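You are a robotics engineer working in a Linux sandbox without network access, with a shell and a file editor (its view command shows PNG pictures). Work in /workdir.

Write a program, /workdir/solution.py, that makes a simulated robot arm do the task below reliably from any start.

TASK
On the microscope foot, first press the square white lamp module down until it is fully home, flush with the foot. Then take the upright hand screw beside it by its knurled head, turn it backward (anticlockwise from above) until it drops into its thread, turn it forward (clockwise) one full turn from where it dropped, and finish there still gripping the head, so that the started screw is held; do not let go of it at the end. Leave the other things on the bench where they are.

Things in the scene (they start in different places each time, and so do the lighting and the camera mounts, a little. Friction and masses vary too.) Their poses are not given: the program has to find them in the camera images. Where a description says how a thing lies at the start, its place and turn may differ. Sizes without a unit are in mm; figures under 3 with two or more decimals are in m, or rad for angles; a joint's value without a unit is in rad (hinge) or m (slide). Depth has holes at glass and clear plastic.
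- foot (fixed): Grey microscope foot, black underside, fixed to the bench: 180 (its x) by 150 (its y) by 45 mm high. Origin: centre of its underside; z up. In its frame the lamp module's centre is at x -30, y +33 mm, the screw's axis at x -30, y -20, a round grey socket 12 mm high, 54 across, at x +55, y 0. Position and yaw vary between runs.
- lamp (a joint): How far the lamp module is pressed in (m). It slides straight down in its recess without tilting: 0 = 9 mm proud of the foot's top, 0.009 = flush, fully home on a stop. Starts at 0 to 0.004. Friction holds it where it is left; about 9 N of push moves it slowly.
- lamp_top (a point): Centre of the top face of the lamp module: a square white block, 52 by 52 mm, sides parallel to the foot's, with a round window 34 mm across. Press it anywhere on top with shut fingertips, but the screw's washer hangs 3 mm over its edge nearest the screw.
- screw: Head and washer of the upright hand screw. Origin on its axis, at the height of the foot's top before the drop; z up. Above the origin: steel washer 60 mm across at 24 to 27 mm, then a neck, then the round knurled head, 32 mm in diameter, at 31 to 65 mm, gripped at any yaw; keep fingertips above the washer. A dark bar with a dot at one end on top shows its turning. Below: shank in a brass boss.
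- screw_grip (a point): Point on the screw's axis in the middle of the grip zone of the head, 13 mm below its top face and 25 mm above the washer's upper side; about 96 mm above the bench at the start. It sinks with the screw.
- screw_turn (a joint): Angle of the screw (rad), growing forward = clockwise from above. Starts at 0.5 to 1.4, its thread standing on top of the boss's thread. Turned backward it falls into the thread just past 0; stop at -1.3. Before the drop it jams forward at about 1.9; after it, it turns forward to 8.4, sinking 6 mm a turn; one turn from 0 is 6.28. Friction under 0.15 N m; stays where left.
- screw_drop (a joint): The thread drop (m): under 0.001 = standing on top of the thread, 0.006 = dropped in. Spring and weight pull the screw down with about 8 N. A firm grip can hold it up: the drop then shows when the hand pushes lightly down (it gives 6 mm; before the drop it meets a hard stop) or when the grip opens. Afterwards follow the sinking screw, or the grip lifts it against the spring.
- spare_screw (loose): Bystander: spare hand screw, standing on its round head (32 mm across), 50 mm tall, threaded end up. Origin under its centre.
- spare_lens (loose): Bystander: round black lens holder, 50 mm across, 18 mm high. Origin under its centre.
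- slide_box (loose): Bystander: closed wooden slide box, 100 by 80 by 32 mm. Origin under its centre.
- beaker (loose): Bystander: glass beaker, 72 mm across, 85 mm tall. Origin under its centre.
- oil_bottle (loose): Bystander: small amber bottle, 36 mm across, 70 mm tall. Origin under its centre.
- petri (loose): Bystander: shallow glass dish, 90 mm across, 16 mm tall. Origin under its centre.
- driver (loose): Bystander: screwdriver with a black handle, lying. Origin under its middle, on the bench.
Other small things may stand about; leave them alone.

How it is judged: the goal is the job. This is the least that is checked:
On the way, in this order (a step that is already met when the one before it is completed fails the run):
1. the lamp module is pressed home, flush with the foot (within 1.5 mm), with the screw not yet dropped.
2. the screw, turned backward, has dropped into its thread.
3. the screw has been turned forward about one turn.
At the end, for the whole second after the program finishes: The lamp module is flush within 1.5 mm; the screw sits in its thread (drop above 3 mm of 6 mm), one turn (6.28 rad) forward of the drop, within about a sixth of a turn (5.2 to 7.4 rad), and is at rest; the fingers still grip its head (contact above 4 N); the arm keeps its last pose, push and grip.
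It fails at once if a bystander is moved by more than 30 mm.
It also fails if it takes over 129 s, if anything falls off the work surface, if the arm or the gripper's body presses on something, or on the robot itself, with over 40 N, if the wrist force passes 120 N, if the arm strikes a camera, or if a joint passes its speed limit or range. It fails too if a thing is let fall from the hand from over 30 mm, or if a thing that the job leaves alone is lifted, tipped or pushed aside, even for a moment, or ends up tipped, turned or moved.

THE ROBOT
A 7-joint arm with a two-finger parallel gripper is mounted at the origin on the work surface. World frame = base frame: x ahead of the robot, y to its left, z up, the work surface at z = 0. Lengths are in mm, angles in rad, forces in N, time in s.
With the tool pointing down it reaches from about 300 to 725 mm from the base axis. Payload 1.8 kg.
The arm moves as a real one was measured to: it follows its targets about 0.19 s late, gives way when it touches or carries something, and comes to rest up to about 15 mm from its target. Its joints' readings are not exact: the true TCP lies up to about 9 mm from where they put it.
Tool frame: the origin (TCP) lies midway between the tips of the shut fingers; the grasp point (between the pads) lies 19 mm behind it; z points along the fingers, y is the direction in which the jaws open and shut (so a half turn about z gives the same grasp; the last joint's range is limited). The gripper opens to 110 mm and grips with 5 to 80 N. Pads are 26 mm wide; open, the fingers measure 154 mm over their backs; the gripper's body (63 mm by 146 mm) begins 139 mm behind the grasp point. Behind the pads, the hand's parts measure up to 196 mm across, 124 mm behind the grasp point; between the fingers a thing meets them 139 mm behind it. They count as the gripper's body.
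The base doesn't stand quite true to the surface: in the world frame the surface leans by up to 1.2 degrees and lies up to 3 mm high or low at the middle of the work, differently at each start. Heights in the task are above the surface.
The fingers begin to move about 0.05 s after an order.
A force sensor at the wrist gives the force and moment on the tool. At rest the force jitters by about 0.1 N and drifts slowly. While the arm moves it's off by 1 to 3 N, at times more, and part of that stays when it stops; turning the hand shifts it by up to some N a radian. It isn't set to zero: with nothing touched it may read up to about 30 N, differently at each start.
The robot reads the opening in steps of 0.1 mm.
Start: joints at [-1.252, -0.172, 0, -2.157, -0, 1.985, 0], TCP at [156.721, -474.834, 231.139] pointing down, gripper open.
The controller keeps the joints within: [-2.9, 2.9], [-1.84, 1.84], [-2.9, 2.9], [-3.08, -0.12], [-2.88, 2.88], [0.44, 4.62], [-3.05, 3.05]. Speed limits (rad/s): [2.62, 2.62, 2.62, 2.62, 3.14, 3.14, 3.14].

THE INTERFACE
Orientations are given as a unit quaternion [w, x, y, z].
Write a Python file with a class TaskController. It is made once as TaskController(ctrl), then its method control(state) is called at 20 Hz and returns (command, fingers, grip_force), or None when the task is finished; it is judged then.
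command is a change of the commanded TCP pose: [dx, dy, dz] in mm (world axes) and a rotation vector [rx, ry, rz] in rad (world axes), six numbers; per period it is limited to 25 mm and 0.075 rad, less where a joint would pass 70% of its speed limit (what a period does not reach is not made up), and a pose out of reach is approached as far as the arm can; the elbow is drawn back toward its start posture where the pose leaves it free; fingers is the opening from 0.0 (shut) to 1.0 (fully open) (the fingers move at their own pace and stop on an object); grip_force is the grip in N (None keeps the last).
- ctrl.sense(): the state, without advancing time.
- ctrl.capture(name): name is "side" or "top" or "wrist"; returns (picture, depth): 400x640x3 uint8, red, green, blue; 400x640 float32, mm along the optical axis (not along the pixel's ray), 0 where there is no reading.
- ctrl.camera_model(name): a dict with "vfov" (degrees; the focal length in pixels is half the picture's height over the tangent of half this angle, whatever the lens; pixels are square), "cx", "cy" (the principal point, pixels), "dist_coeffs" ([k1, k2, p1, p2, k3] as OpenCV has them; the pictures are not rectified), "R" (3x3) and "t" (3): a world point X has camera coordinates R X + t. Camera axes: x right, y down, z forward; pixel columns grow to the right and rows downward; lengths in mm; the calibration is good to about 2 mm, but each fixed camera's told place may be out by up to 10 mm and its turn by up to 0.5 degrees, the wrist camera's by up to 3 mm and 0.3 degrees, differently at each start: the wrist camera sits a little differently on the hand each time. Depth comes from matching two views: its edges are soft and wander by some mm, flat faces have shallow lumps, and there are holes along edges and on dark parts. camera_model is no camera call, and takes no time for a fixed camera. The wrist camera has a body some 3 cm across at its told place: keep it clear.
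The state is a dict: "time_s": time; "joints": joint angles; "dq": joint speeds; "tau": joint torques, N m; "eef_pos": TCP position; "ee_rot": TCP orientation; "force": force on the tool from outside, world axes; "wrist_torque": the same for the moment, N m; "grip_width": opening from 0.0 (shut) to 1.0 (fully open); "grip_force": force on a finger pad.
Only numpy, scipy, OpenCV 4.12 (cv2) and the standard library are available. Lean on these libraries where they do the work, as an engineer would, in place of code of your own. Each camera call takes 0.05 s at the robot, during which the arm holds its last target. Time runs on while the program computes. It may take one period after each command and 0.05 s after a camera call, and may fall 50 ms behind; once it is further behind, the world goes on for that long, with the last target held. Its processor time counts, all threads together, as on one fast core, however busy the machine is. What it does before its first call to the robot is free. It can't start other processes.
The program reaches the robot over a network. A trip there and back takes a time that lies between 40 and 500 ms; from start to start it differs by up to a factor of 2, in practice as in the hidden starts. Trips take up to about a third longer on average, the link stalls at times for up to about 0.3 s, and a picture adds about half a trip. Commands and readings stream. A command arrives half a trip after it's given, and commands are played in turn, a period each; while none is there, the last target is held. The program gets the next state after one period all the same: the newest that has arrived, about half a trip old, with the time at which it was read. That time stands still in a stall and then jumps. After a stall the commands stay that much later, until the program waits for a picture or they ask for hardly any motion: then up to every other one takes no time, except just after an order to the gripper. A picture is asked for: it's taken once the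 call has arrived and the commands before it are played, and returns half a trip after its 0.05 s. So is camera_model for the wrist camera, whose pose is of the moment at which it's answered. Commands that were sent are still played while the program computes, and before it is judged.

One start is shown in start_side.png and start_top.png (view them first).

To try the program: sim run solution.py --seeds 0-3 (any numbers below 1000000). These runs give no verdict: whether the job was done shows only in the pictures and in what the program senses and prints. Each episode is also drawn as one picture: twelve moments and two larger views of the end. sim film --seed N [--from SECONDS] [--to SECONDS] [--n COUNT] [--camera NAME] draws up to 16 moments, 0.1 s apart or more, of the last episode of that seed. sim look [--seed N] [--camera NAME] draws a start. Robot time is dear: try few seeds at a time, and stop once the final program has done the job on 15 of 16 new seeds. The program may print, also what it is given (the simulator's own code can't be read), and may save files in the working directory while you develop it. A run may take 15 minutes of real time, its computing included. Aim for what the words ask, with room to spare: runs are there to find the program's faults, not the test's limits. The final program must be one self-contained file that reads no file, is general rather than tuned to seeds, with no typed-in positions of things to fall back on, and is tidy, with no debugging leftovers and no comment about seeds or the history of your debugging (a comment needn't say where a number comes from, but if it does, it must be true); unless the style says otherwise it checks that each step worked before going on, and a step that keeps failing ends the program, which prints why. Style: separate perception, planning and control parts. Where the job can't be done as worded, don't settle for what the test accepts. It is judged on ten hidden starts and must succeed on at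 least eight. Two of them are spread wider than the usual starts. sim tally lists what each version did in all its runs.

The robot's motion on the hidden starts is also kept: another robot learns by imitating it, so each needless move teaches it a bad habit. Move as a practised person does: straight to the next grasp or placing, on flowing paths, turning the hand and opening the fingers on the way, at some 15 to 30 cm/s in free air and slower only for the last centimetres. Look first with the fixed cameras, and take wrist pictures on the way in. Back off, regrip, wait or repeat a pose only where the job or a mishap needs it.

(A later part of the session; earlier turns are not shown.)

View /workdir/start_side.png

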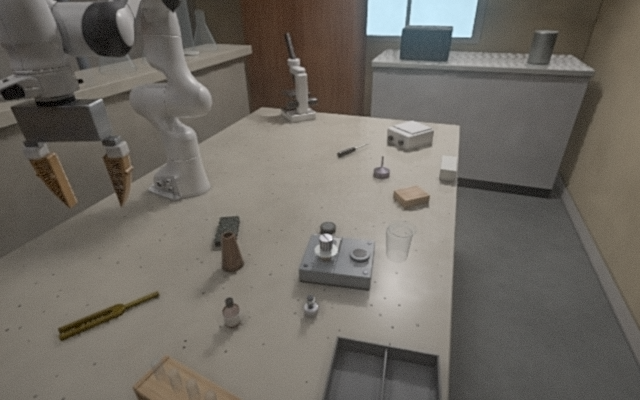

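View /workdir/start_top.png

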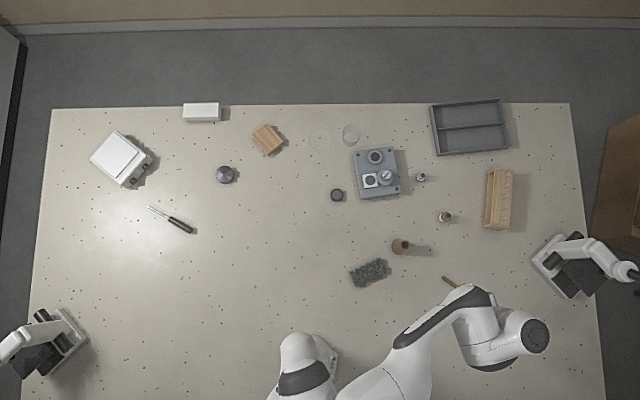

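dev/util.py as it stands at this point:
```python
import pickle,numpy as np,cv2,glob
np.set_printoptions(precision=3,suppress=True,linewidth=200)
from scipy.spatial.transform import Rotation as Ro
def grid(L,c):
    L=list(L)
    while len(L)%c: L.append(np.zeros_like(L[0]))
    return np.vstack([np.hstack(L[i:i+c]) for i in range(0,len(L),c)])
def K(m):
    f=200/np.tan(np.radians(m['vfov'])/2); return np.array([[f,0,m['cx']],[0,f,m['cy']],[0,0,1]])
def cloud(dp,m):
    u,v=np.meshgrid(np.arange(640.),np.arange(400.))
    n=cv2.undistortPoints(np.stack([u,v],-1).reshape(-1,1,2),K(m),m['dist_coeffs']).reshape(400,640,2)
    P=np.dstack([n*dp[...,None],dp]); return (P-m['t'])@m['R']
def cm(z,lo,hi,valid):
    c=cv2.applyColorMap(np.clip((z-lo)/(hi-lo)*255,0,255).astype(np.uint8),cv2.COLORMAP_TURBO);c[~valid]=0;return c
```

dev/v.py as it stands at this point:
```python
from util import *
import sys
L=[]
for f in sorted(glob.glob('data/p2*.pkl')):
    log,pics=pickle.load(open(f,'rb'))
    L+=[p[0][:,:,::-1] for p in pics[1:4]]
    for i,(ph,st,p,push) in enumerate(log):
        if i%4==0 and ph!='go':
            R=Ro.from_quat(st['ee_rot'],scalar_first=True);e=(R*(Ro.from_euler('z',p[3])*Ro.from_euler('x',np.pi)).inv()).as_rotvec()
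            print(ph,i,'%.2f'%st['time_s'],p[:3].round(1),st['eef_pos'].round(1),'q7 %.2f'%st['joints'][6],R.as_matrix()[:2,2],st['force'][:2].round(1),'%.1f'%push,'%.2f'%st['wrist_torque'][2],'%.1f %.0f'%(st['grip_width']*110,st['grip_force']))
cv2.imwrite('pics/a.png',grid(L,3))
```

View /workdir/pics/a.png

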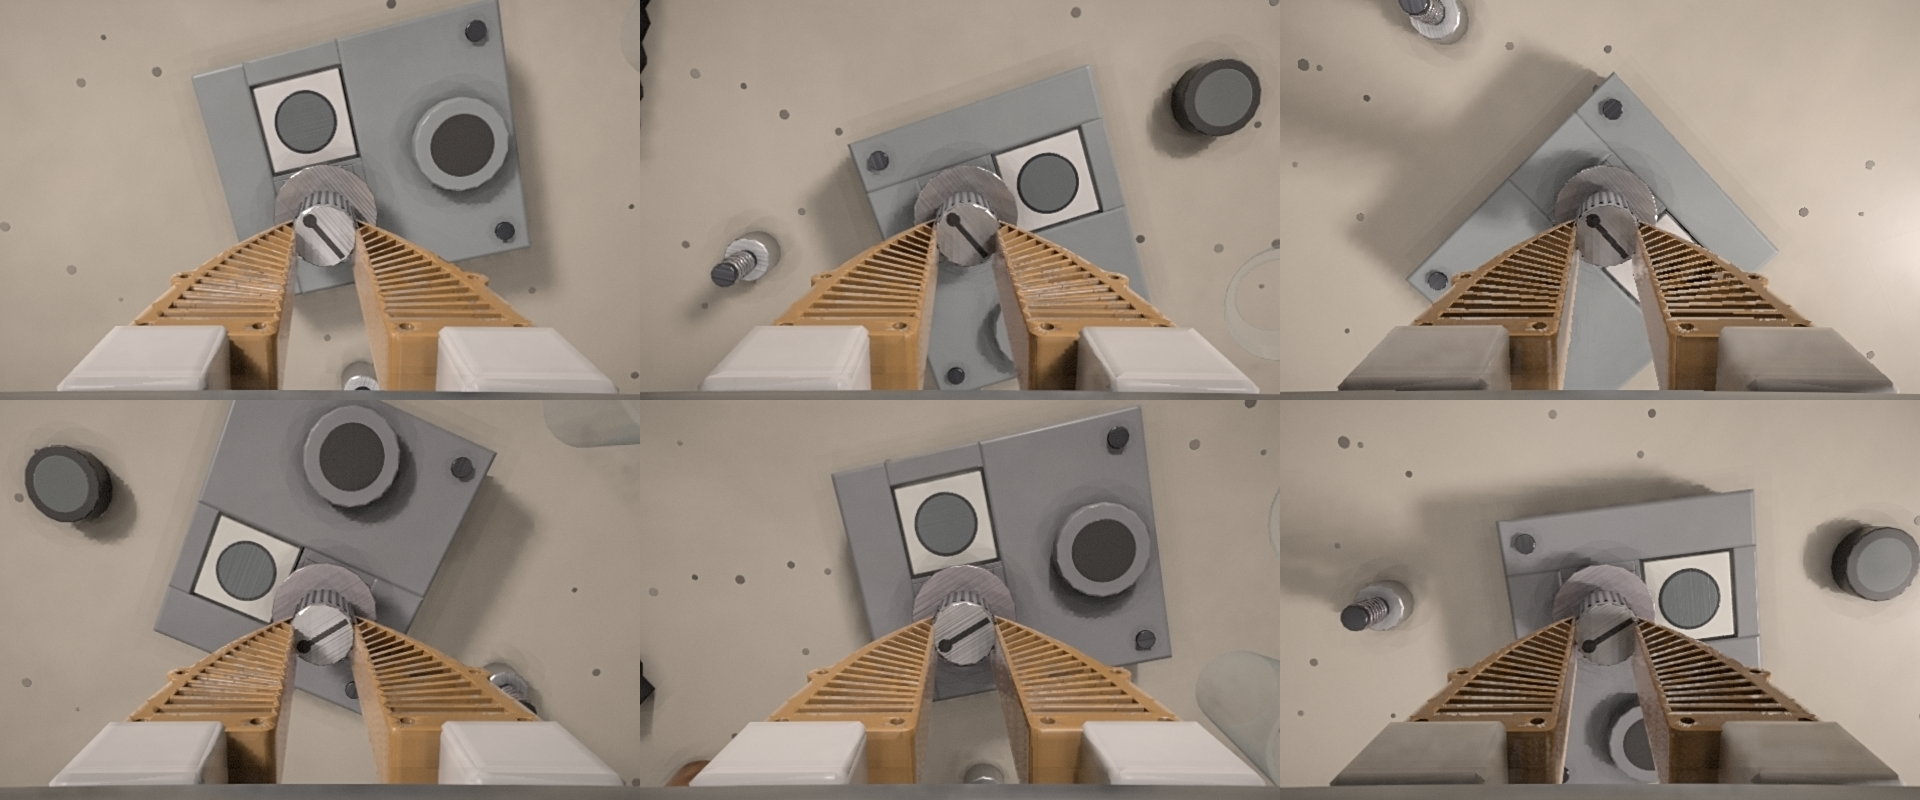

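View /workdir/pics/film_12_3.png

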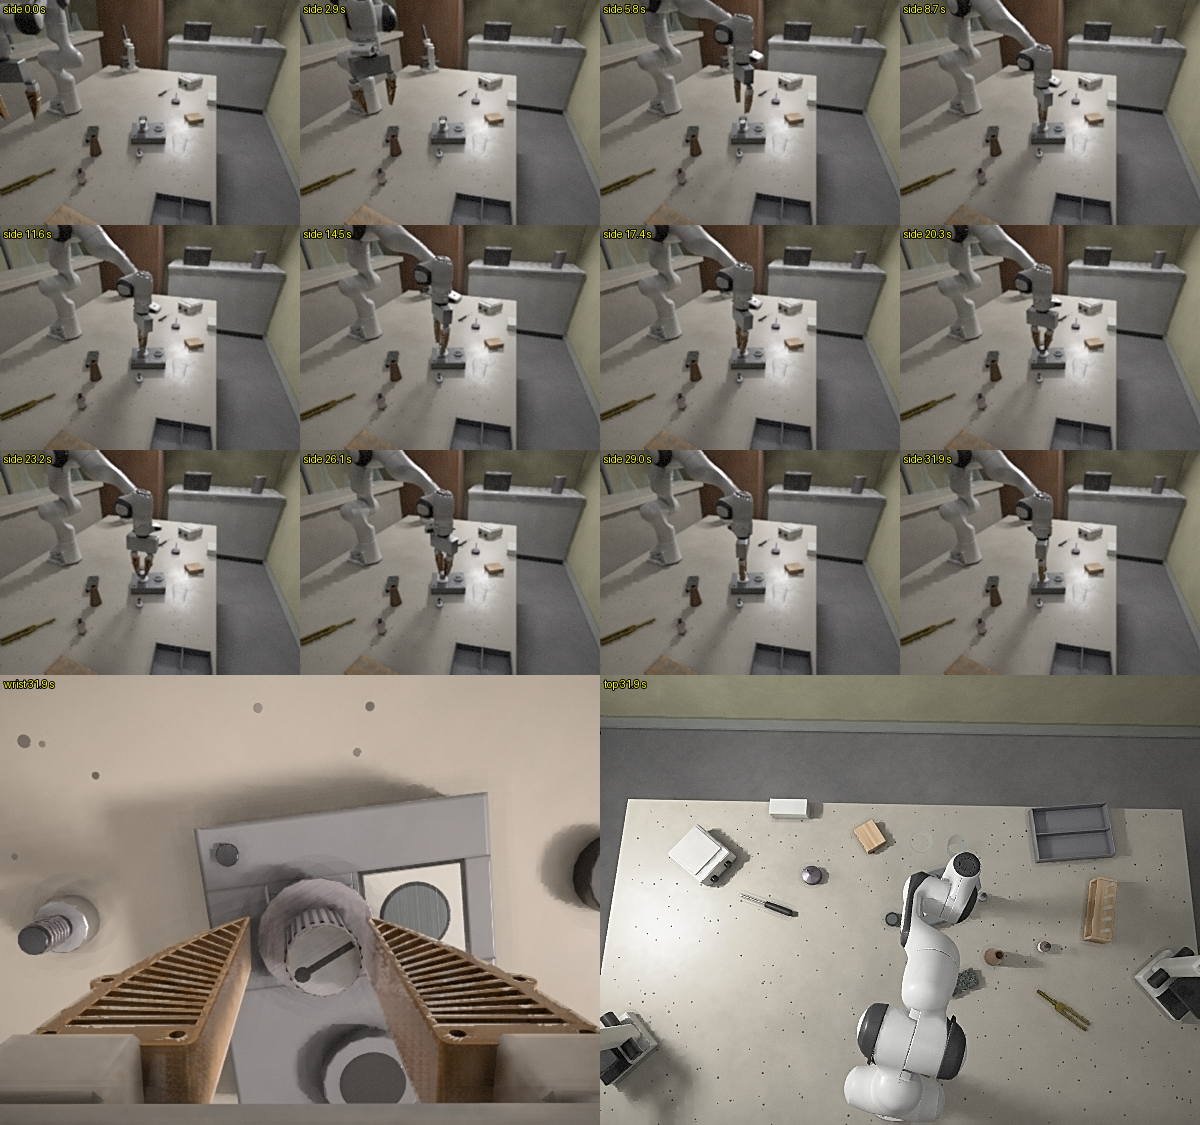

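```bash
cd /workdir; cat > solution.py <<'E'
"""Press the lamp module home, then start the hand screw beside it and keep hold of it.

Perception finds the foot in a fixed camera's depth and measures lamp and screw in wrist pictures.
Planning turns these into rounded paths. Control streams the paths and checks every step.
Lengths are in mm, angles in rad, forces in N and times in s.
"""
from dataclasses import dataclass

import cv2
import numpy as np
from scipy.spatial.transform import Rotation

# The microscope foot in its own frame; its parts' heights are above its top face.
FOOT_HALF, FOOT_HEIGHT = np.array([90.0, 75.0]), 45.0
LAMP_XY, LAMP_HALF, LAMP_TRAVEL = np.array([-30.0, 33.0]), 26.0, 9.0
SOCKET_XY, SOCKET_RADIUS, SOCKET_TOP = np.array([55.0, 0.0]), 27.0, 12.0
SCREW_XY = np.array([-30.0, -20.0])
WASHER_RADIUS, WASHER_TOP = 30.0, 27.0
HEAD_RADIUS, HEAD_TOP = 16.0, 65.0

# The screw's angle grows clockwise from above; it drops into its thread just below 0.
START_TURN = (0.5, 1.4)
FULL_TURN = 2 * np.pi
DROP = 6.0
SINK_PER_RAD = 6.0 / FULL_TURN

FULL_OPENING = 110.0
PERIOD = 0.05


def wrap(angle):
    return (angle + np.pi) % (2 * np.pi) - np.pi


def tool_rotation(state):
    return Rotation.from_quat(state["ee_rot"], scalar_first=True).as_matrix()


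def tool_yaw(state):
    x_axis = tool_rotation(state)[:, 0]
    return np.arctan2(x_axis[1], x_axis[0])


# ---------------------------------------------------------------- perception

class Camera:
    """A lens and a pose: a world point X has the camera coordinates R X + t."""

    def __init__(self, model):
        focal = 200.0 / np.tan(np.radians(model["vfov"]) / 2)
        self.K = np.array([[focal, 0, model["cx"]], [0, focal, model["cy"]], [0, 0, 1]])
        self.dist = np.asarray(model["dist_coeffs"], float)
        self.R, self.t = np.asarray(model["R"], float), np.asarray(model["t"], float)

    def points(self, depth, stride=1):
        """World points of the pixels that have a depth."""
        rows, cols = stride * np.array(np.nonzero(depth[::stride, ::stride] > 0))
        if len(rows) == 0:
            return np.empty((0, 3))
        pixels = np.column_stack([cols, rows]).astype(np.float32)
        rays = cv2.undistortPoints(pixels[:, None], self.K, self.dist)[:, 0]
        local = np.column_stack([rays, np.ones(len(rays))]) * depth[rows, cols, None]
        return (local - self.t) @ self.R

    def sample(self, image, points):
        """The image's values where a grid of world points appears."""
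        local = points.reshape(-1, 3) @ self.R.T + self.t
        pixels, _ = cv2.projectPoints(local, np.zeros(3), np.zeros(3), self.K, self.dist)
        pixels = pixels.reshape(*points.shape[:2], 2).astype(np.float32)
        return cv2.remap(image, pixels, None, cv2.INTER_LINEAR)


class WristCamera(Camera):
    """The camera on the hand; its mount is read once, with the arm at rest."""

    def __init__(self, model, state):
        super().__init__(model)
        self.mount_R = self.R @ tool_rotation(state)
        self.mount_t = self.t + self.R @ state["eef_pos"]

    def follow(self, state):
        self.R = self.mount_R @ tool_rotation(state).T
        self.t = self.mount_t - self.R @ state["eef_pos"]


@dataclass
class Foot:
    """Where the foot is; `anchor` is the point at which the screw's axis meets its top face."""
    anchor: np.ndarray
    yaw: float
    normal: np.ndarray

    @property
    def axes(self):
        y = np.cross(self.normal, [np.cos(self.yaw), np.sin(self.yaw), 0.0])
        y /= np.linalg.norm(y)
        return np.array([np.cross(y, self.normal), y, self.normal])

    def world(self, xy, height):
        return self.anchor + np.append(xy - SCREW_XY, height) @ self.axes

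    def local(self, points):
        """The points' xy in the foot's own frame, and their heights above its top face."""
        offsets = (points - self.anchor) @ self.axes.T
        return offsets[..., :2] + SCREW_XY, offsets[..., 2]


@dataclass
class CloseView:
    """What one wrist picture shows; a reading that could not be made is None."""
    foot: Foot
    head_height: float
    lamp_height: float | None
    turn: float | None


def distance(xy, centre):
    return np.linalg.norm(xy - centre, axis=-1)


def in_box(xy, centre, half):
    return np.all(np.abs(xy - centre) < half, axis=-1)


def square_grid(half, step):
    line = np.arange(-half, half + step / 2, step)
    return np.stack(np.meshgrid(line, line, indexing="ij"), axis=-1)


def fit_plane(points, tolerances):
    """(a, b, c) of the plane z = a x + b y + c on which most of the points lie."""
    design = np.column_stack([points[:, :2], np.ones(len(points))])
    plane = np.array([0.0, 0.0, np.median(points[:, 2])])
    for tolerance in tolerances:
        near = np.abs(design @ plane - points[:, 2]) < tolerance
        plane = np.linalg.lstsq(design[near], points[near, 2], rcond=None)[0]
    return plane


def plane_height(plane, xy):
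    return xy @ plane[:2] + plane[2]


def plane_normal(plane):
    normal = np.array([-plane[0], -plane[1], 1.0])
    return normal / np.linalg.norm(normal)


def foot_relief(xy):
    """Height of the foot and its parts above the bench, over points of the foot's frame."""
    covers, heights = zip((distance(xy, SCREW_XY) < HEAD_RADIUS, HEAD_TOP),
                          (distance(xy, SCREW_XY) < WASHER_RADIUS, WASHER_TOP),
                          (distance(xy, SOCKET_XY) < SOCKET_RADIUS, SOCKET_TOP),
                          (in_box(xy, LAMP_XY, LAMP_HALF), 0.75 * LAMP_TRAVEL),
                          (in_box(xy, 0.0, FOOT_HALF), 0.0))
    return np.select(covers, FOOT_HEIGHT + np.array(heights), 0.0)


def bare_top(xy, margin):
    """Which points lie over the foot's top face, clear of its edges and its parts."""
    return (in_box(xy, 0.0, FOOT_HALF - margin) & ~in_box(xy, LAMP_XY, LAMP_HALF + margin)
            & (distance(xy, SOCKET_XY) > SOCKET_RADIUS + margin)
            & (distance(xy, SCREW_XY) > WASHER_RADIUS + margin))


class FootFinder:
    """Finds the foot in a fixed camera's depth by matching its relief at every yaw."""
    CELL = 5.0
    CORNER, SHAPE = np.array([0.0, -850.0]), (180, 340)     # the height map covers the arm's reach
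    HALF = 24                                               # half a template, in cells
    MAX_MISFIT = 15.0

    def __init__(self):
        grid = square_grid(self.HALF * self.CELL, self.CELL)
        self.templates = []
        for yaw in np.radians(np.arange(-180, 180, 2.5)):
            xy = grid @ Rotation.from_euler("z", yaw).as_matrix()[:2, :2]
            relief = cv2.GaussianBlur(foot_relief(xy).astype(np.float32), (0, 0), 0.9)
            self.templates.append((yaw, relief, in_box(xy, 0.0, FOOT_HALF + 15).astype(np.float32)))

    def find(self, camera, depth):
        """The foot, or None if nothing on the bench has its shape."""
        points = camera.points(depth)
        cells = np.floor((points[:, :2] - self.CORNER) / self.CELL).astype(int)
        keep = np.all((cells >= 0) & (cells < self.SHAPE), axis=1) & (np.abs(points[:, 2]) < 160)
        points, cells = points[keep], cells[keep]
        if len(points) < 1000:
            return None
        bench = fit_plane(points[::7], (25, 12, 6, 5))
        heights = self._height_map(cells, points[:, 2] - plane_height(bench, points[:, :2]))

        _, cell, _ = self._best_match(heights, self.templates[::6])
        low, high = np.maximum(cell - self.HALF - 6, 0), cell + self.HALF + 7
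        misfit, cell, yaw = self._best_match(heights[low[0]:high[0], low[1]:high[1]], self.templates)
        if misfit > self.MAX_MISFIT:
            return None
        centre = self.CORNER + (low + cell + 0.5) * self.CELL
        xy = centre + Rotation.from_euler("z", yaw).as_matrix()[:2, :2] @ SCREW_XY
        return Foot(np.append(xy, plane_height(bench, xy) + FOOT_HEIGHT), yaw, plane_normal(bench))

    def _height_map(self, cells, heights):
        def spread(weights):
            sums = np.bincount(np.ravel_multi_index(cells.T, self.SHAPE), weights, np.prod(self.SHAPE))
            return cv2.GaussianBlur(sums.reshape(self.SHAPE).astype(np.float32), (0, 0), 0.7)

        return spread(heights) / (spread(None) + 1e-3)

    def _best_match(self, heights, templates):
        """RMS misfit, centre cell and yaw of the template that fits best."""
        fits = []
        for yaw, relief, mask in templates:
            error, _, (col, row), _ = cv2.minMaxLoc(cv2.matchTemplate(heights, relief, cv2.TM_SQDIFF, mask=mask))
            fits.append((np.sqrt(error / mask.sum()), np.array([row, col]) + self.HALF, yaw))
        return min(fits, key=lambda fit: fit[0])


def read_close_view(camera, picture, depth, state, guess, expected_turn):
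    """Measures foot, lamp and screw near the guessed foot; None if they are not there."""
    points = camera.points(depth, stride=2)
    in_tool = (points - state["eef_pos"]) @ tool_rotation(state)
    on_finger = (in_tool[:, 2] < 8) & (np.abs(in_tool[:, 1]) > state["grip_width"] * FULL_OPENING / 2 - 2)
    points = points[~on_finger]

    xy, height = guess.local(points)
    top = bare_top(xy, 8.0) & (np.abs(height) < 25)
    if top.sum() < 300:
        return None
    plane = fit_plane(points[top], (10, 4, 2, 1.5))
    foot = Foot(np.append(guess.anchor[:2], plane_height(plane, guess.anchor[:2])), guess.yaw, plane_normal(plane))

    xy, height = foot.local(points)
    head = (distance(xy, SCREW_XY) < 60) & (height > HEAD_TOP - 17) & (height < HEAD_TOP + 5)
    if head.sum() < 100:
        return None
    head_height = np.percentile(height[head], 60)
    head &= np.abs(height - head_height) < 2.0
    head &= distance(xy, np.median(xy[head], axis=0)) < HEAD_RADIUS + 5
    if head.sum() < 100:
        return None
    foot.anchor = foot.world(xy[head].mean(axis=0), 0.0)

    return CloseView(foot, head_height, read_lamp_height(*foot.local(points)),
                     read_mark(camera, picture, foot, head_height, expected_turn))


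def read_lamp_height(xy, height):
    """How far the lamp module stands above the top face right around it."""
    level = np.abs(height) < LAMP_TRAVEL + 4
    lamp = level & in_box(xy, LAMP_XY, LAMP_HALF - 4) & (distance(xy, SCREW_XY) > WASHER_RADIUS + 8)
    around = level & bare_top(xy, 6.0) & in_box(xy, LAMP_XY, LAMP_HALF + 25)
    if min(lamp.sum(), around.sum()) < 100:
        return None
    return np.median(height[lamp]) - np.median(height[around])


def read_mark(camera, picture, foot, head_height, expected_turn):
    """The screw's angle, within a quarter turn of the expected one, from the mark on its head.

    At angle 0 the bar lies along the foot's x, with the dot toward -x.
    """
    grey = cv2.cvtColor(picture, cv2.COLOR_RGB2GRAY).astype(np.float32)
    face = camera.sample(grey, foot.world(SCREW_XY, head_height) + square_grid(17.0, 0.5) @ foot.axes[:2])
    # The black-hat keeps narrow dark marks and drops the fingers' shadows.
    darkness = cv2.morphologyEx(np.log(face + 10), cv2.MORPH_BLACKHAT,
                                cv2.getStructuringElement(cv2.MORPH_ELLIPSE, (17, 17)))
    xy = square_grid(13.0, 0.5)
    disc = (distance(xy, 0.0) < 13.0).astype(np.float32)
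    fits = []
    for turn in expected_turn + np.radians(np.arange(-90, 91, 2)):
        to_dot = np.array([-np.cos(turn), np.sin(turn)])
        outside = np.minimum(np.abs(xy @ [to_dot[1], -to_dot[0]]) - 1.5, distance(xy, 10.5 * to_dot) - 3.3)
        mark = np.clip(0.5 - outside, 0, 1).astype(np.float32)
        scores = cv2.matchTemplate(darkness, mark, cv2.TM_CCOEFF_NORMED, mask=disc)
        fits.append((np.nan_to_num(scores, posinf=0.0).max(), turn))
    score, turn = max(fits)
    return turn if score > 0.6 else None


# ------------------------------------------------------------------ planning
# A pose is [x, y, z, yaw] of the TCP with the fingers pointing down; a leg is (pose, speed).

FREE_SPEED, NEAR_SPEED, SLOW_SPEED, CREEP_SPEED = 270.0, 170.0, 60.0, 15.0
TURN_SPEED = 1.3
INNER_RADIUS = 420.0            # the way across the bench bows out to this distance from the base

# Heights of the TCP above the foot's top face.
TRAVEL_HEIGHT = 185.0
FOOT_LOOK_HEIGHT = 125.0
CROSS_HEIGHT = HEAD_TOP + 32.0
SCREW_LOOK_HEIGHT = HEAD_TOP + 4.0
GRIP_HEIGHT = WASHER_TOP + 12.0
PRESS_HEIGHT = -22.0            # a target below the stop: the arm's give turns it into a push

PRESS_XY = LAMP_XY + [0.0, 4.0]     # a little away from the washer
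GRIP_WRIST = -1.0               # last joint at the first grip; leaves room for the backward turn
WRIST_RANGE = 2.8


def flowing_path(start, legs, blend=0.5):
    """Poses along the legs, one a period; corners and ends are rounded over `blend` seconds."""
    poses = np.array([start] + [pose for pose, _ in legs])
    steps = np.diff(poses, axis=0)
    durations = np.maximum(np.linalg.norm(steps[:, :3], axis=1) / [speed for _, speed in legs],
                           np.abs(steps[:, 3]) / TURN_SPEED)
    times = np.append(0.0, np.cumsum(durations + 1e-6))
    window = np.hanning(round(blend / PERIOD) + 2)[1:-1]
    ticks = np.arange(2 - len(window), times[-1] / PERIOD + len(window)) * PERIOD
    return np.column_stack([np.convolve(np.interp(ticks, times, column), window / window.sum(), "valid")
                            for column in poses.T])


def pose_over(foot, xy, height, yaw):
    return np.append(foot.world(xy, height), yaw)


def legs_to_foot(start, foot):
    """Across the bench, turning the hand on the way, and down to look at lamp and screw."""
    between = (LAMP_XY + SCREW_XY) / 2
    yaw = np.arctan2(foot.anchor[1], foot.anchor[0]) - GRIP_WRIST
    above = pose_over(foot, between, TRAVEL_HEIGHT, yaw)
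    share = np.linspace(0, 1, 21)[1:, None]
    line = start + share * (above - start)
    middle = (start[:2] + above[:2]) / 2
    line[:, :2] += 4 * share * (1 - share) * max(INNER_RADIUS / np.linalg.norm(middle) - 1, 0.0) * middle
    return [(pose, FREE_SPEED) for pose in line] + [(pose_over(foot, between, FOOT_LOOK_HEIGHT, yaw), NEAR_SPEED)]


def legs_onto_lamp(foot, yaw):
    """Over the lamp while still above the screw's head, then straight down into the push."""
    return [(pose_over(foot, PRESS_XY, HEAD_TOP + 15.0, yaw), NEAR_SPEED),
            (pose_over(foot, PRESS_XY, LAMP_TRAVEL + 16.0, yaw), NEAR_SPEED),
            (pose_over(foot, PRESS_XY, PRESS_HEIGHT, yaw), 0.7 * SLOW_SPEED)]


def legs_lamp_to_screw(foot, yaw):
    """Up beside the screw, over its head, and down to look at it between the fingertips."""
    return [(pose_over(foot, PRESS_XY, CROSS_HEIGHT, yaw), NEAR_SPEED),
            (pose_over(foot, SCREW_XY, CROSS_HEIGHT, yaw), NEAR_SPEED),
            (pose_over(foot, SCREW_XY, SCREW_LOOK_HEIGHT, yaw), 1.5 * SLOW_SPEED)]


def legs_about_screw(start, angle, sink):
    """Clockwise by `angle` about the screw's axis while sinking."""
    return [(start - [0.0, 0.0, sink, angle], SLOW_SPEED)]


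# ------------------------------------------------------------------- control

class StepFailed(Exception):
    """A step keeps failing; the message says why."""


class Arm:
    """Streams the commands. Its moves are generators that yield one command a period."""

    def __init__(self, state):
        self.state = state
        self.target = np.append(state["eef_pos"], tool_yaw(state))
        self.opening, self.grip = FULL_OPENING, 30.0
        self.trim = np.zeros(4)
        self.force_zero = state["force"][2]

    @property
    def position(self):
        return self.state["eef_pos"]

    @property
    def push(self):
        return self.state["force"][2] - self.force_zero

    @property
    def wrist(self):
        """The last joint's angle once the hand has reached its target."""
        return self.state["joints"][6] + wrap(tool_yaw(self.state) - self.target[3])

    def calibrate(self):
        """At rest in free air, after a descent: note the force's zero and the miss due to friction.

        The joints' friction makes the arm miss its target in the same way as long as it descends.
        """
        self.trim = np.append(self.target[:3] - self.position, 0.0)
        self.force_zero = self.state["force"][2]

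    def path(self, legs, blend=0.5):
        """The commanded poses that take the real TCP along the legs."""
        return flowing_path(self.target, [(pose + self.trim, speed) for pose, speed in legs], blend)

    def step(self, target):
        change, self.target = target - self.target, np.array(target)
        yield np.r_[change[:3], 0.0, 0.0, change[3]], self.opening / FULL_OPENING, self.grip

    def follow(self, path, until=lambda: False):
        """Follows the path, or as much of it as comes before `until` holds; returns whether it did."""
        for pose in path:
            if until():
                return True
            yield from self.step(pose)
        return until()

    def hold(self, seconds, until=lambda: False):
        return (yield from self.follow([self.target] * round(seconds / PERIOD), until))


class TaskController:
    """Runs the job's steps in order and checks each one before the next."""
    TRIES = 3
    SETTLE = 0.25               # for the arm to catch up with its target
    FEEDBACK_WAIT = 1.5         # longest wait for an effect to show in the readings
    PRESS_FORCE = 13.0
    FLUSH = 1.2
    CLEAR_OPENING = 62.0
    MAX_OFF_CENTRE = 8.0        # of the head along the pads
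    PAST_DROP = 0.25
    TURN_TOLERANCE = 0.25

    def __init__(self, ctrl):
        cv2.setNumThreads(1)
        self.finder = FootFinder()
        self.ctrl = ctrl
        self.arm = Arm(ctrl.sense())
        self.wrist_camera = None
        self.foot = None
        self.turn = np.mean(START_TURN)
        self.commands = self.job()

    def control(self, state):
        self.arm.state = state
        try:
            return next(self.commands, None)
        except StepFailed as reason:
            print(f"Stopped: {reason}.")
            return None

    def job(self):
        self.find_foot()
        yield from self.approach_foot()
        yield from self.press_lamp_home()
        yield from self.take_head()
        yield from self.find_thread()
        yield from self.start_screw()
        print(f"Done: the lamp is home and the screw is held {self.turn:.2f} rad forward of its drop.")

    # Looking

    def find_foot(self):
        self.wrist_camera = WristCamera(self.ctrl.camera_model("wrist"), self.ctrl.sense())
        for name in ("top", "top", "side"):
            _, depth = self.ctrl.capture(name)
            self.foot = self.finder.find(Camera(self.ctrl.camera_model(name)), depth)
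            if self.foot is not None:
                return
        raise StepFailed("the fixed cameras do not show the microscope foot")

    def look(self):
        """Takes a wrist picture and updates the foot's place and the screw's angle from it."""
        for _ in range(self.TRIES):
            picture, depth = self.ctrl.capture("wrist")
            state = self.arm.state = self.ctrl.sense()
            self.wrist_camera.follow(state)
            view = read_close_view(self.wrist_camera, picture, depth, state, self.foot, self.turn)
            if view is not None:
                self.foot = view.foot
                if view.turn is not None:
                    self.turn = view.turn
                return view
        raise StepFailed("the wrist camera does not show the screw on its foot")

    def look_after_descent(self):
        yield from self.arm.hold(self.SETTLE)
        view = self.look()
        self.arm.calibrate()
        return view

    # The lamp

    def approach_foot(self):
        arm = self.arm
        yield from arm.follow(arm.path(legs_to_foot(arm.target, self.foot), blend=0.7))
        yield from self.look_after_descent()

    def press_lamp_home(self):
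        """Presses the lamp, then checks it from just above the screw, ready for the grip."""
        arm, yaw = self.arm, self.arm.target[3]
        for attempt in range(self.TRIES):
            felt_stop = yield from self.press(self.PRESS_FORCE + 6.0 * attempt)
            for pose in arm.path(legs_lamp_to_screw(self.foot, yaw)):
                if distance(pose[:2], self.foot.anchor[:2]) < 25:
                    arm.opening = self.CLEAR_OPENING
                yield from arm.step(pose)
            view = yield from self.look_after_descent()
            if felt_stop if view.lamp_height is None else view.lamp_height < self.FLUSH:
                return
            yield from arm.follow(arm.path([(pose_over(self.foot, SCREW_XY, FOOT_LOOK_HEIGHT, yaw), NEAR_SPEED)]))
        raise StepFailed("the lamp module does not go home")

    def press(self, force):
        """Pushes on the lamp with shut fingers; returns whether they met a stop level with the foot."""
        arm = self.arm

        def pushing():
            return arm.push > force

        arm.opening = 0.0
        yield from arm.follow(arm.path(legs_onto_lamp(self.foot, arm.target[3])), until=pushing)
        deeper = flowing_path(arm.target, [(arm.target - [0.0, 0.0, 45.0, 0.0], CREEP_SPEED)], blend=0.1)
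        pushed = yield from arm.follow(deeper, until=pushing)
        return pushed and self.foot.local(arm.position)[1] < 4.0

    # The screw

    def take_head(self):
        """Lowers the open fingers round the head and grips it near the middle of the pads."""
        arm = self.arm
        for _ in range(self.TRIES):
            grip_pose = pose_over(self.foot, SCREW_XY, GRIP_HEIGHT, arm.target[3])
            yield from arm.follow(arm.path([(grip_pose, SLOW_SPEED)], blend=0.4))
            yield from arm.hold(self.SETTLE)
            gripped = yield from self.close_on_head()
            miss = (arm.position - grip_pose[:3]) @ tool_rotation(arm.state)
            if gripped and abs(miss[0]) < self.MAX_OFF_CENTRE and abs(miss[2]) < 7.0:
                return
            arm.opening = self.CLEAR_OPENING
            yield from arm.hold(self.SETTLE)
            yield from arm.follow(arm.path(legs_lamp_to_screw(self.foot, arm.target[3])[1:]))
            yield from self.look_after_descent()
        raise StepFailed("the fingers do not get a good grip on the screw's head")

    def holding_head(self):
        state = self.arm.state
        return (state["grip_force"] > self.arm.grip / 2
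                and abs(state["grip_width"] * FULL_OPENING - 2 * HEAD_RADIUS) < 8.0)

    def close_on_head(self):
        self.arm.opening = 0.0
        return (yield from self.arm.hold(self.FEEDBACK_WAIT, until=self.holding_head))

    def find_thread(self):
        """Turns backward, leaning lightly on the screw, until the hand sinks with it."""
        arm = self.arm
        level = arm.position[2]

        def sunk():
            return level - arm.position[2] > 0.6 * DROP

        self.turn = np.clip(self.turn, *START_TURN)
        for attempt in range(self.TRIES):
            goal = -self.PAST_DROP * (attempt + 1)
            yield from self.turn_to(goal, lean=DROP + 1.0 if attempt == 0 else 2.0)
            if (yield from arm.hold(self.FEEDBACK_WAIT, until=sunk)):
                return
            if self.look().head_height < HEAD_TOP - 0.6 * DROP:
                return
        raise StepFailed("the screw does not drop into its thread")

    def start_screw(self):
        """Turns forward one turn from the drop and confirms it by the mark and the head's height."""
        for _ in range(self.TRIES):
            yield from self.turn_to(FULL_TURN)
            yield from self.arm.hold(self.SETTLE)
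            view = self.look()
            if not self.holding_head():
                raise StepFailed("the fingers have lost the screw's head")
            if view.head_height > HEAD_TOP - DROP - 1.0:
                raise StepFailed("the screw has not followed its thread down")
            if abs(self.turn - FULL_TURN) < self.TURN_TOLERANCE:
                return
        raise StepFailed("the screw does not turn with the fingers")

    def turn_to(self, goal, lean=0.0):
        """Turns the screw to an angle, with a fresh grip where the wrist's range runs out."""
        arm = self.arm
        for _ in range(self.TRIES):
            wanted, wrist = goal - self.turn, arm.wrist
            angle = np.clip(wrist + wanted, -WRIST_RANGE, WRIST_RANGE) - wrist
            sink = lean or SINK_PER_RAD * angle
            yield from arm.follow(flowing_path(arm.target, legs_about_screw(arm.target, angle, sink), blend=0.6))
            self.turn, lean = self.turn + angle, 0.0
            if abs(goal - self.turn) < 0.15:
                return
            yield from self.regrip(goal - self.turn)
        raise StepFailed("the screw does not turn with the fingers")

    def regrip(self, remaining):
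        """Lets go, winds the hand back far enough for the remaining angle and grips again."""
        arm = self.arm
        rewind = np.sign(remaining) * min(abs(remaining) + 0.15, 2 * WRIST_RANGE)
        yield from arm.hold(0.15)
        arm.opening = self.CLEAR_OPENING
        yield from arm.hold(0.1)
        yield from arm.follow(flowing_path(arm.target, legs_about_screw(arm.target, -rewind, 0.0), blend=0.4))
        yield from arm.hold(0.15)
        arm.opening = 0.0
        yield from arm.hold(0.15)
        self.look()
        if not (yield from self.close_on_head()):
            raise StepFailed("the fingers do not find the screw's head again")
E
cat > dev/logged.py <<'E'
import sys;sys.path.insert(0,'/workdir')
import pickle,numpy as np,solution as S
np.set_printoptions(precision=1,suppress=True)
class TaskController(S.TaskController):
    def __init__(s,ctrl):
        super().__init__(ctrl);s.log=[];s.pics=[]
        orig=S.read_close_view
        def rcv(cam,im,dp,st,g,e):
            v=orig(cam,im,dp,st,g,e);s.pics.append((im,dp,dict(R=cam.R,t=cam.t,K=cam.K,dist=cam.dist),st,(g.anchor,g.yaw,g.normal),e))
            if v is None: print('NO VIEW');return v
            off=(v.foot.world(S.SCREW_XY,v.head_height-13)-st['eef_pos'])@S.tool_rotation(st)
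            print('t%.1f'%st['time_s'],'anchor',v.foot.anchor,'yaw %.2f'%v.foot.yaw,'head %.1f'%v.head_height,'lamp',v.lamp_height and round(v.lamp_height,2),'turn',v.turn and round(v.turn,2),'exp %.2f'%e,'head in tool',off,'q7 %.2f'%st['joints'][6],'grip %.0f'%st['grip_force'])
            return v
        S.read_close_view=rcv
    def phase(s):
        g=s.commands;n=[]
        while g is not None and hasattr(g,'gi_code'): n.append(g.gi_code.co_name);g=g.gi_yieldfrom
        return '/'.join(n[1:-1])
    def control(s,st):
        c=super().control(st)
        if c is None:
            k=int(s.pics[0][4][0][0]*100) if s.pics else 0
            pickle.dump((s.log,s.pics),open('/workdir/data/run_%d.pkl'%k,'wb'));print('id',k)
        else: s.log.append((s.phase(),st,s.arm.target.copy(),s.arm.push))
        return c
E
cat > dev/v.py <<'E'
from util import *
import sys,time;sys.path.insert(0,'/workdir')
from solution import *
cv2.setNumThreads(1)
ff=FootFinder();o=ff._best_match
def bm(h,t):
    r=o(h,t)
    if len(t)<30:
        h=h.copy();c=r[1];h[max(c[0]-24,0):c[0]+24,max(c[1]-24,0):c[1]+24]=0;print('  rms %.1f other %.1f'%(r[0],o(h,t)[0]),end='')
    else: print(' fine %.1f'%r[0],end=' ')
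    return r
ff._best_match=bm
for f in sorted(glob.glob('data/start*.pkl')):
    d=pickle.load(open(f,'rb'))
    for n in ('top','side'):
        t=time.time();ft=ff.find(Camera(d[n][2]),d[n][1]);print(n,ft and (ft.anchor,round(ft.yaw,2)),'%.2f'%(time.time()-t))
E
OPENBLAS_NUM_THREADS=1 python3 dev/v.py; sim run dev/logged.py --seeds 4-6
```

```text
  rms 6.1 other 23.3 fine 5.4 top (array([ 546.452, -123.249,   50.905]), np.float64(-0.57)) 0.92
  rms 13.7 other 23.2 fine 13.2 side (array([ 541.524, -105.104,   40.322]), np.float64(-0.65)) 0.83
  rms 5.3 other 25.9 fine 5.3 top (array([475.429, 247.145,  44.188]), np.float64(0.79)) 0.78
  rms 14.5 other 23.6 fine 14.5 side (array([485.429, 237.145,  39.889]), np.float64(0.79)) 0.85
  rms 9.1 other 25.7 fine 5.5 top (array([ 497.13 , -124.497,   45.834]), np.float64(-0.39)) 0.87
  rms 12.9 other 23.0 fine 12.3 side (array([ 486.858, -112.948,   47.244]), np.float64(-0.44)) 0.86
  rms 6.4 other 24.2 fine 5.8 top (array([ 564.903, -160.596,   49.057]), np.float64(0.31)) 0.82
  rms 12.4 other 22.7 fine 12.2 side (array([ 569.903, -140.596,   32.269]), np.float64(0.31)) 0.89
  rms 8.4 other 23.1 fine 5.6 top (array([518.37 , -65.875,  43.635]), np.float64(-0.92)) 0.85
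  rms 13.0 other 24.2 fine 12.3 side (array([518.37 , -60.875,  51.134]), np.float64(-0.92)) 0.90
  rms 8.5 other 24.6 fine 5.3 top (array([510.146, 181.587,  35.226]), np.float64(-0.13)) 0.89
  rms 16.8 other 24.2 fine 15.9 side None 0.85
  rms 7.3 other 24.4 fine 5.3 top (array([597.469,  18.967,  44.384]), np.float64(-0.35)) 0.88
  rms 14.3 other 23.3 fine 14.2 side (array([601.655,  38.612,  47.686]), np.float64(-0.48)) 0.86
  rms 8.6 other 23.3 fine 7.0 top (array([561.454, 213.324,  46.413]), np.float64(-0.61)) 0.83
  rms 14.4 other 22.0 fine 14.0 side (array([551.524, 224.896,  53.734]), np.float64(-0.65)) 0.83
seed 4: ran (25.67 s, 0.51 s of it while the program computed)
  peaks (forces smoothed over 0.04 s; joint_speed as a share of its limit): {'wrist_N': 19.16, 'joint_speed': 0.41}
  printed:
    t5.1 anchor [528.5 -70.7  51.6] yaw -0.92 head 63.6 lamp 5.84 turn 0.98 exp 0.95 head in tool [-27.5   8.3  68.1] q7 -0.95 grip 0
    t10.4 anchor [528.3 -69.2  51.1] yaw -0.92 head 63.6 lamp 0.37 turn 0.98 exp 0.98 head in tool [ 6.9 -5.3 17.6] q7 -0.99 grip 0
    t21.4 anchor [528.8 -69.2  51. ] yaw -0.92 head 54.4 lamp 0.01 turn 4.74 exp 4.77 head in tool [  3.8   0.3 -13.6] q7 1.14 grip 30
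    t24.1 anchor [527.8 -69.4  51. ] yaw -0.92 head 52.9 lamp 0.29 turn 6.25 exp 6.28 head in tool [  3.8  -0.4 -13.4] q7 2.66 grip 30
    Done: the lamp is home and the screw is held 6.25 rad forward of its drop.
    id 51837
seed 5: ran (26.89 s, 0.53 s of it while the program computed)
  peaks (forces smoothed over 0.04 s; joint_speed as a share of its limit): {'wrist_N': 18.22, 'joint_speed': 0.42}
  printed:
    t5.9 anchor [515.2 177.2  51.6] yaw -0.17 head 63.1 lamp 9.1 turn 1.37 exp 0.95 head in tool [-27.1  10.2  58.5] q7 -0.94 grip 0
    t11.4 anchor [514.2 177.9  51.2] yaw -0.17 head 63.2 lamp 0.25 turn 1.37 exp 1.37 head in tool [ 8.1 -5.5 21. ] q7 -0.99 grip 0
    t22.8 anchor [514.6 175.5  51.1] yaw -0.17 head 54.0 lamp 0.54 turn 5.12 exp 5.15 head in tool [  8.8  -0.6 -14.3] q7 1.52 grip 30
    t25.3 anchor [510.9 175.8  51. ] yaw -0.17 head 52.9 lamp 0.11 turn 6.25 exp 6.28 head in tool [  8.5  -0.3 -14.3] q7 2.65 grip 30
    Done: the lamp is home and the screw is held 6.25 rad forward of its drop.
    id 50948
seed 6: ran (27.87 s, 0.5 s of it while the program computed)
  peaks (forces smoothed over 0.04 s; joint_speed as a share of its limit): {'wrist_N': 16.34, 'joint_speed': 0.41}
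  printed:
    t5.8 anchor [602.   16.4  55.5] yaw -0.35 head 63.9 lamp 6.67 turn 0.6 exp 0.95 head in tool [-27.9  12.1  61.6] q7 -0.90 grip 0
    t11.5 anchor [600.8  18.   55.4] yaw -0.35 head 63.8 lamp 0.3 turn 0.6 exp 0.60 head in tool [ 6.2 -6.  20.3] q7 -0.98 grip 0
    t22.9 anchor [600.1  19.3  55.2] yaw -0.35 head 54.6 lamp 0.04 turn 4.38 exp 4.38 head in tool [  4.2   1.3 -17.2] q7 0.77 grip 30
    t26.2 anchor [600.8  19.7  55. ] yaw -0.35 head 53.0 lamp 0.28 turn 6.25 exp 6.28 head in tool [  4.4  -0.3 -17. ] q7 2.60 grip 30
    Done: the lamp is home and the screw is held 6.25 rad forward of its drop.
    id 59746
seed 4 drawn, picture: /workdir/pics/film_15_4.png
seed 5 drawn, picture: /workdir/pics/film_15_5.png
seed 6 drawn, picture: /workdir/pics/film_15_6.png
3 run
```

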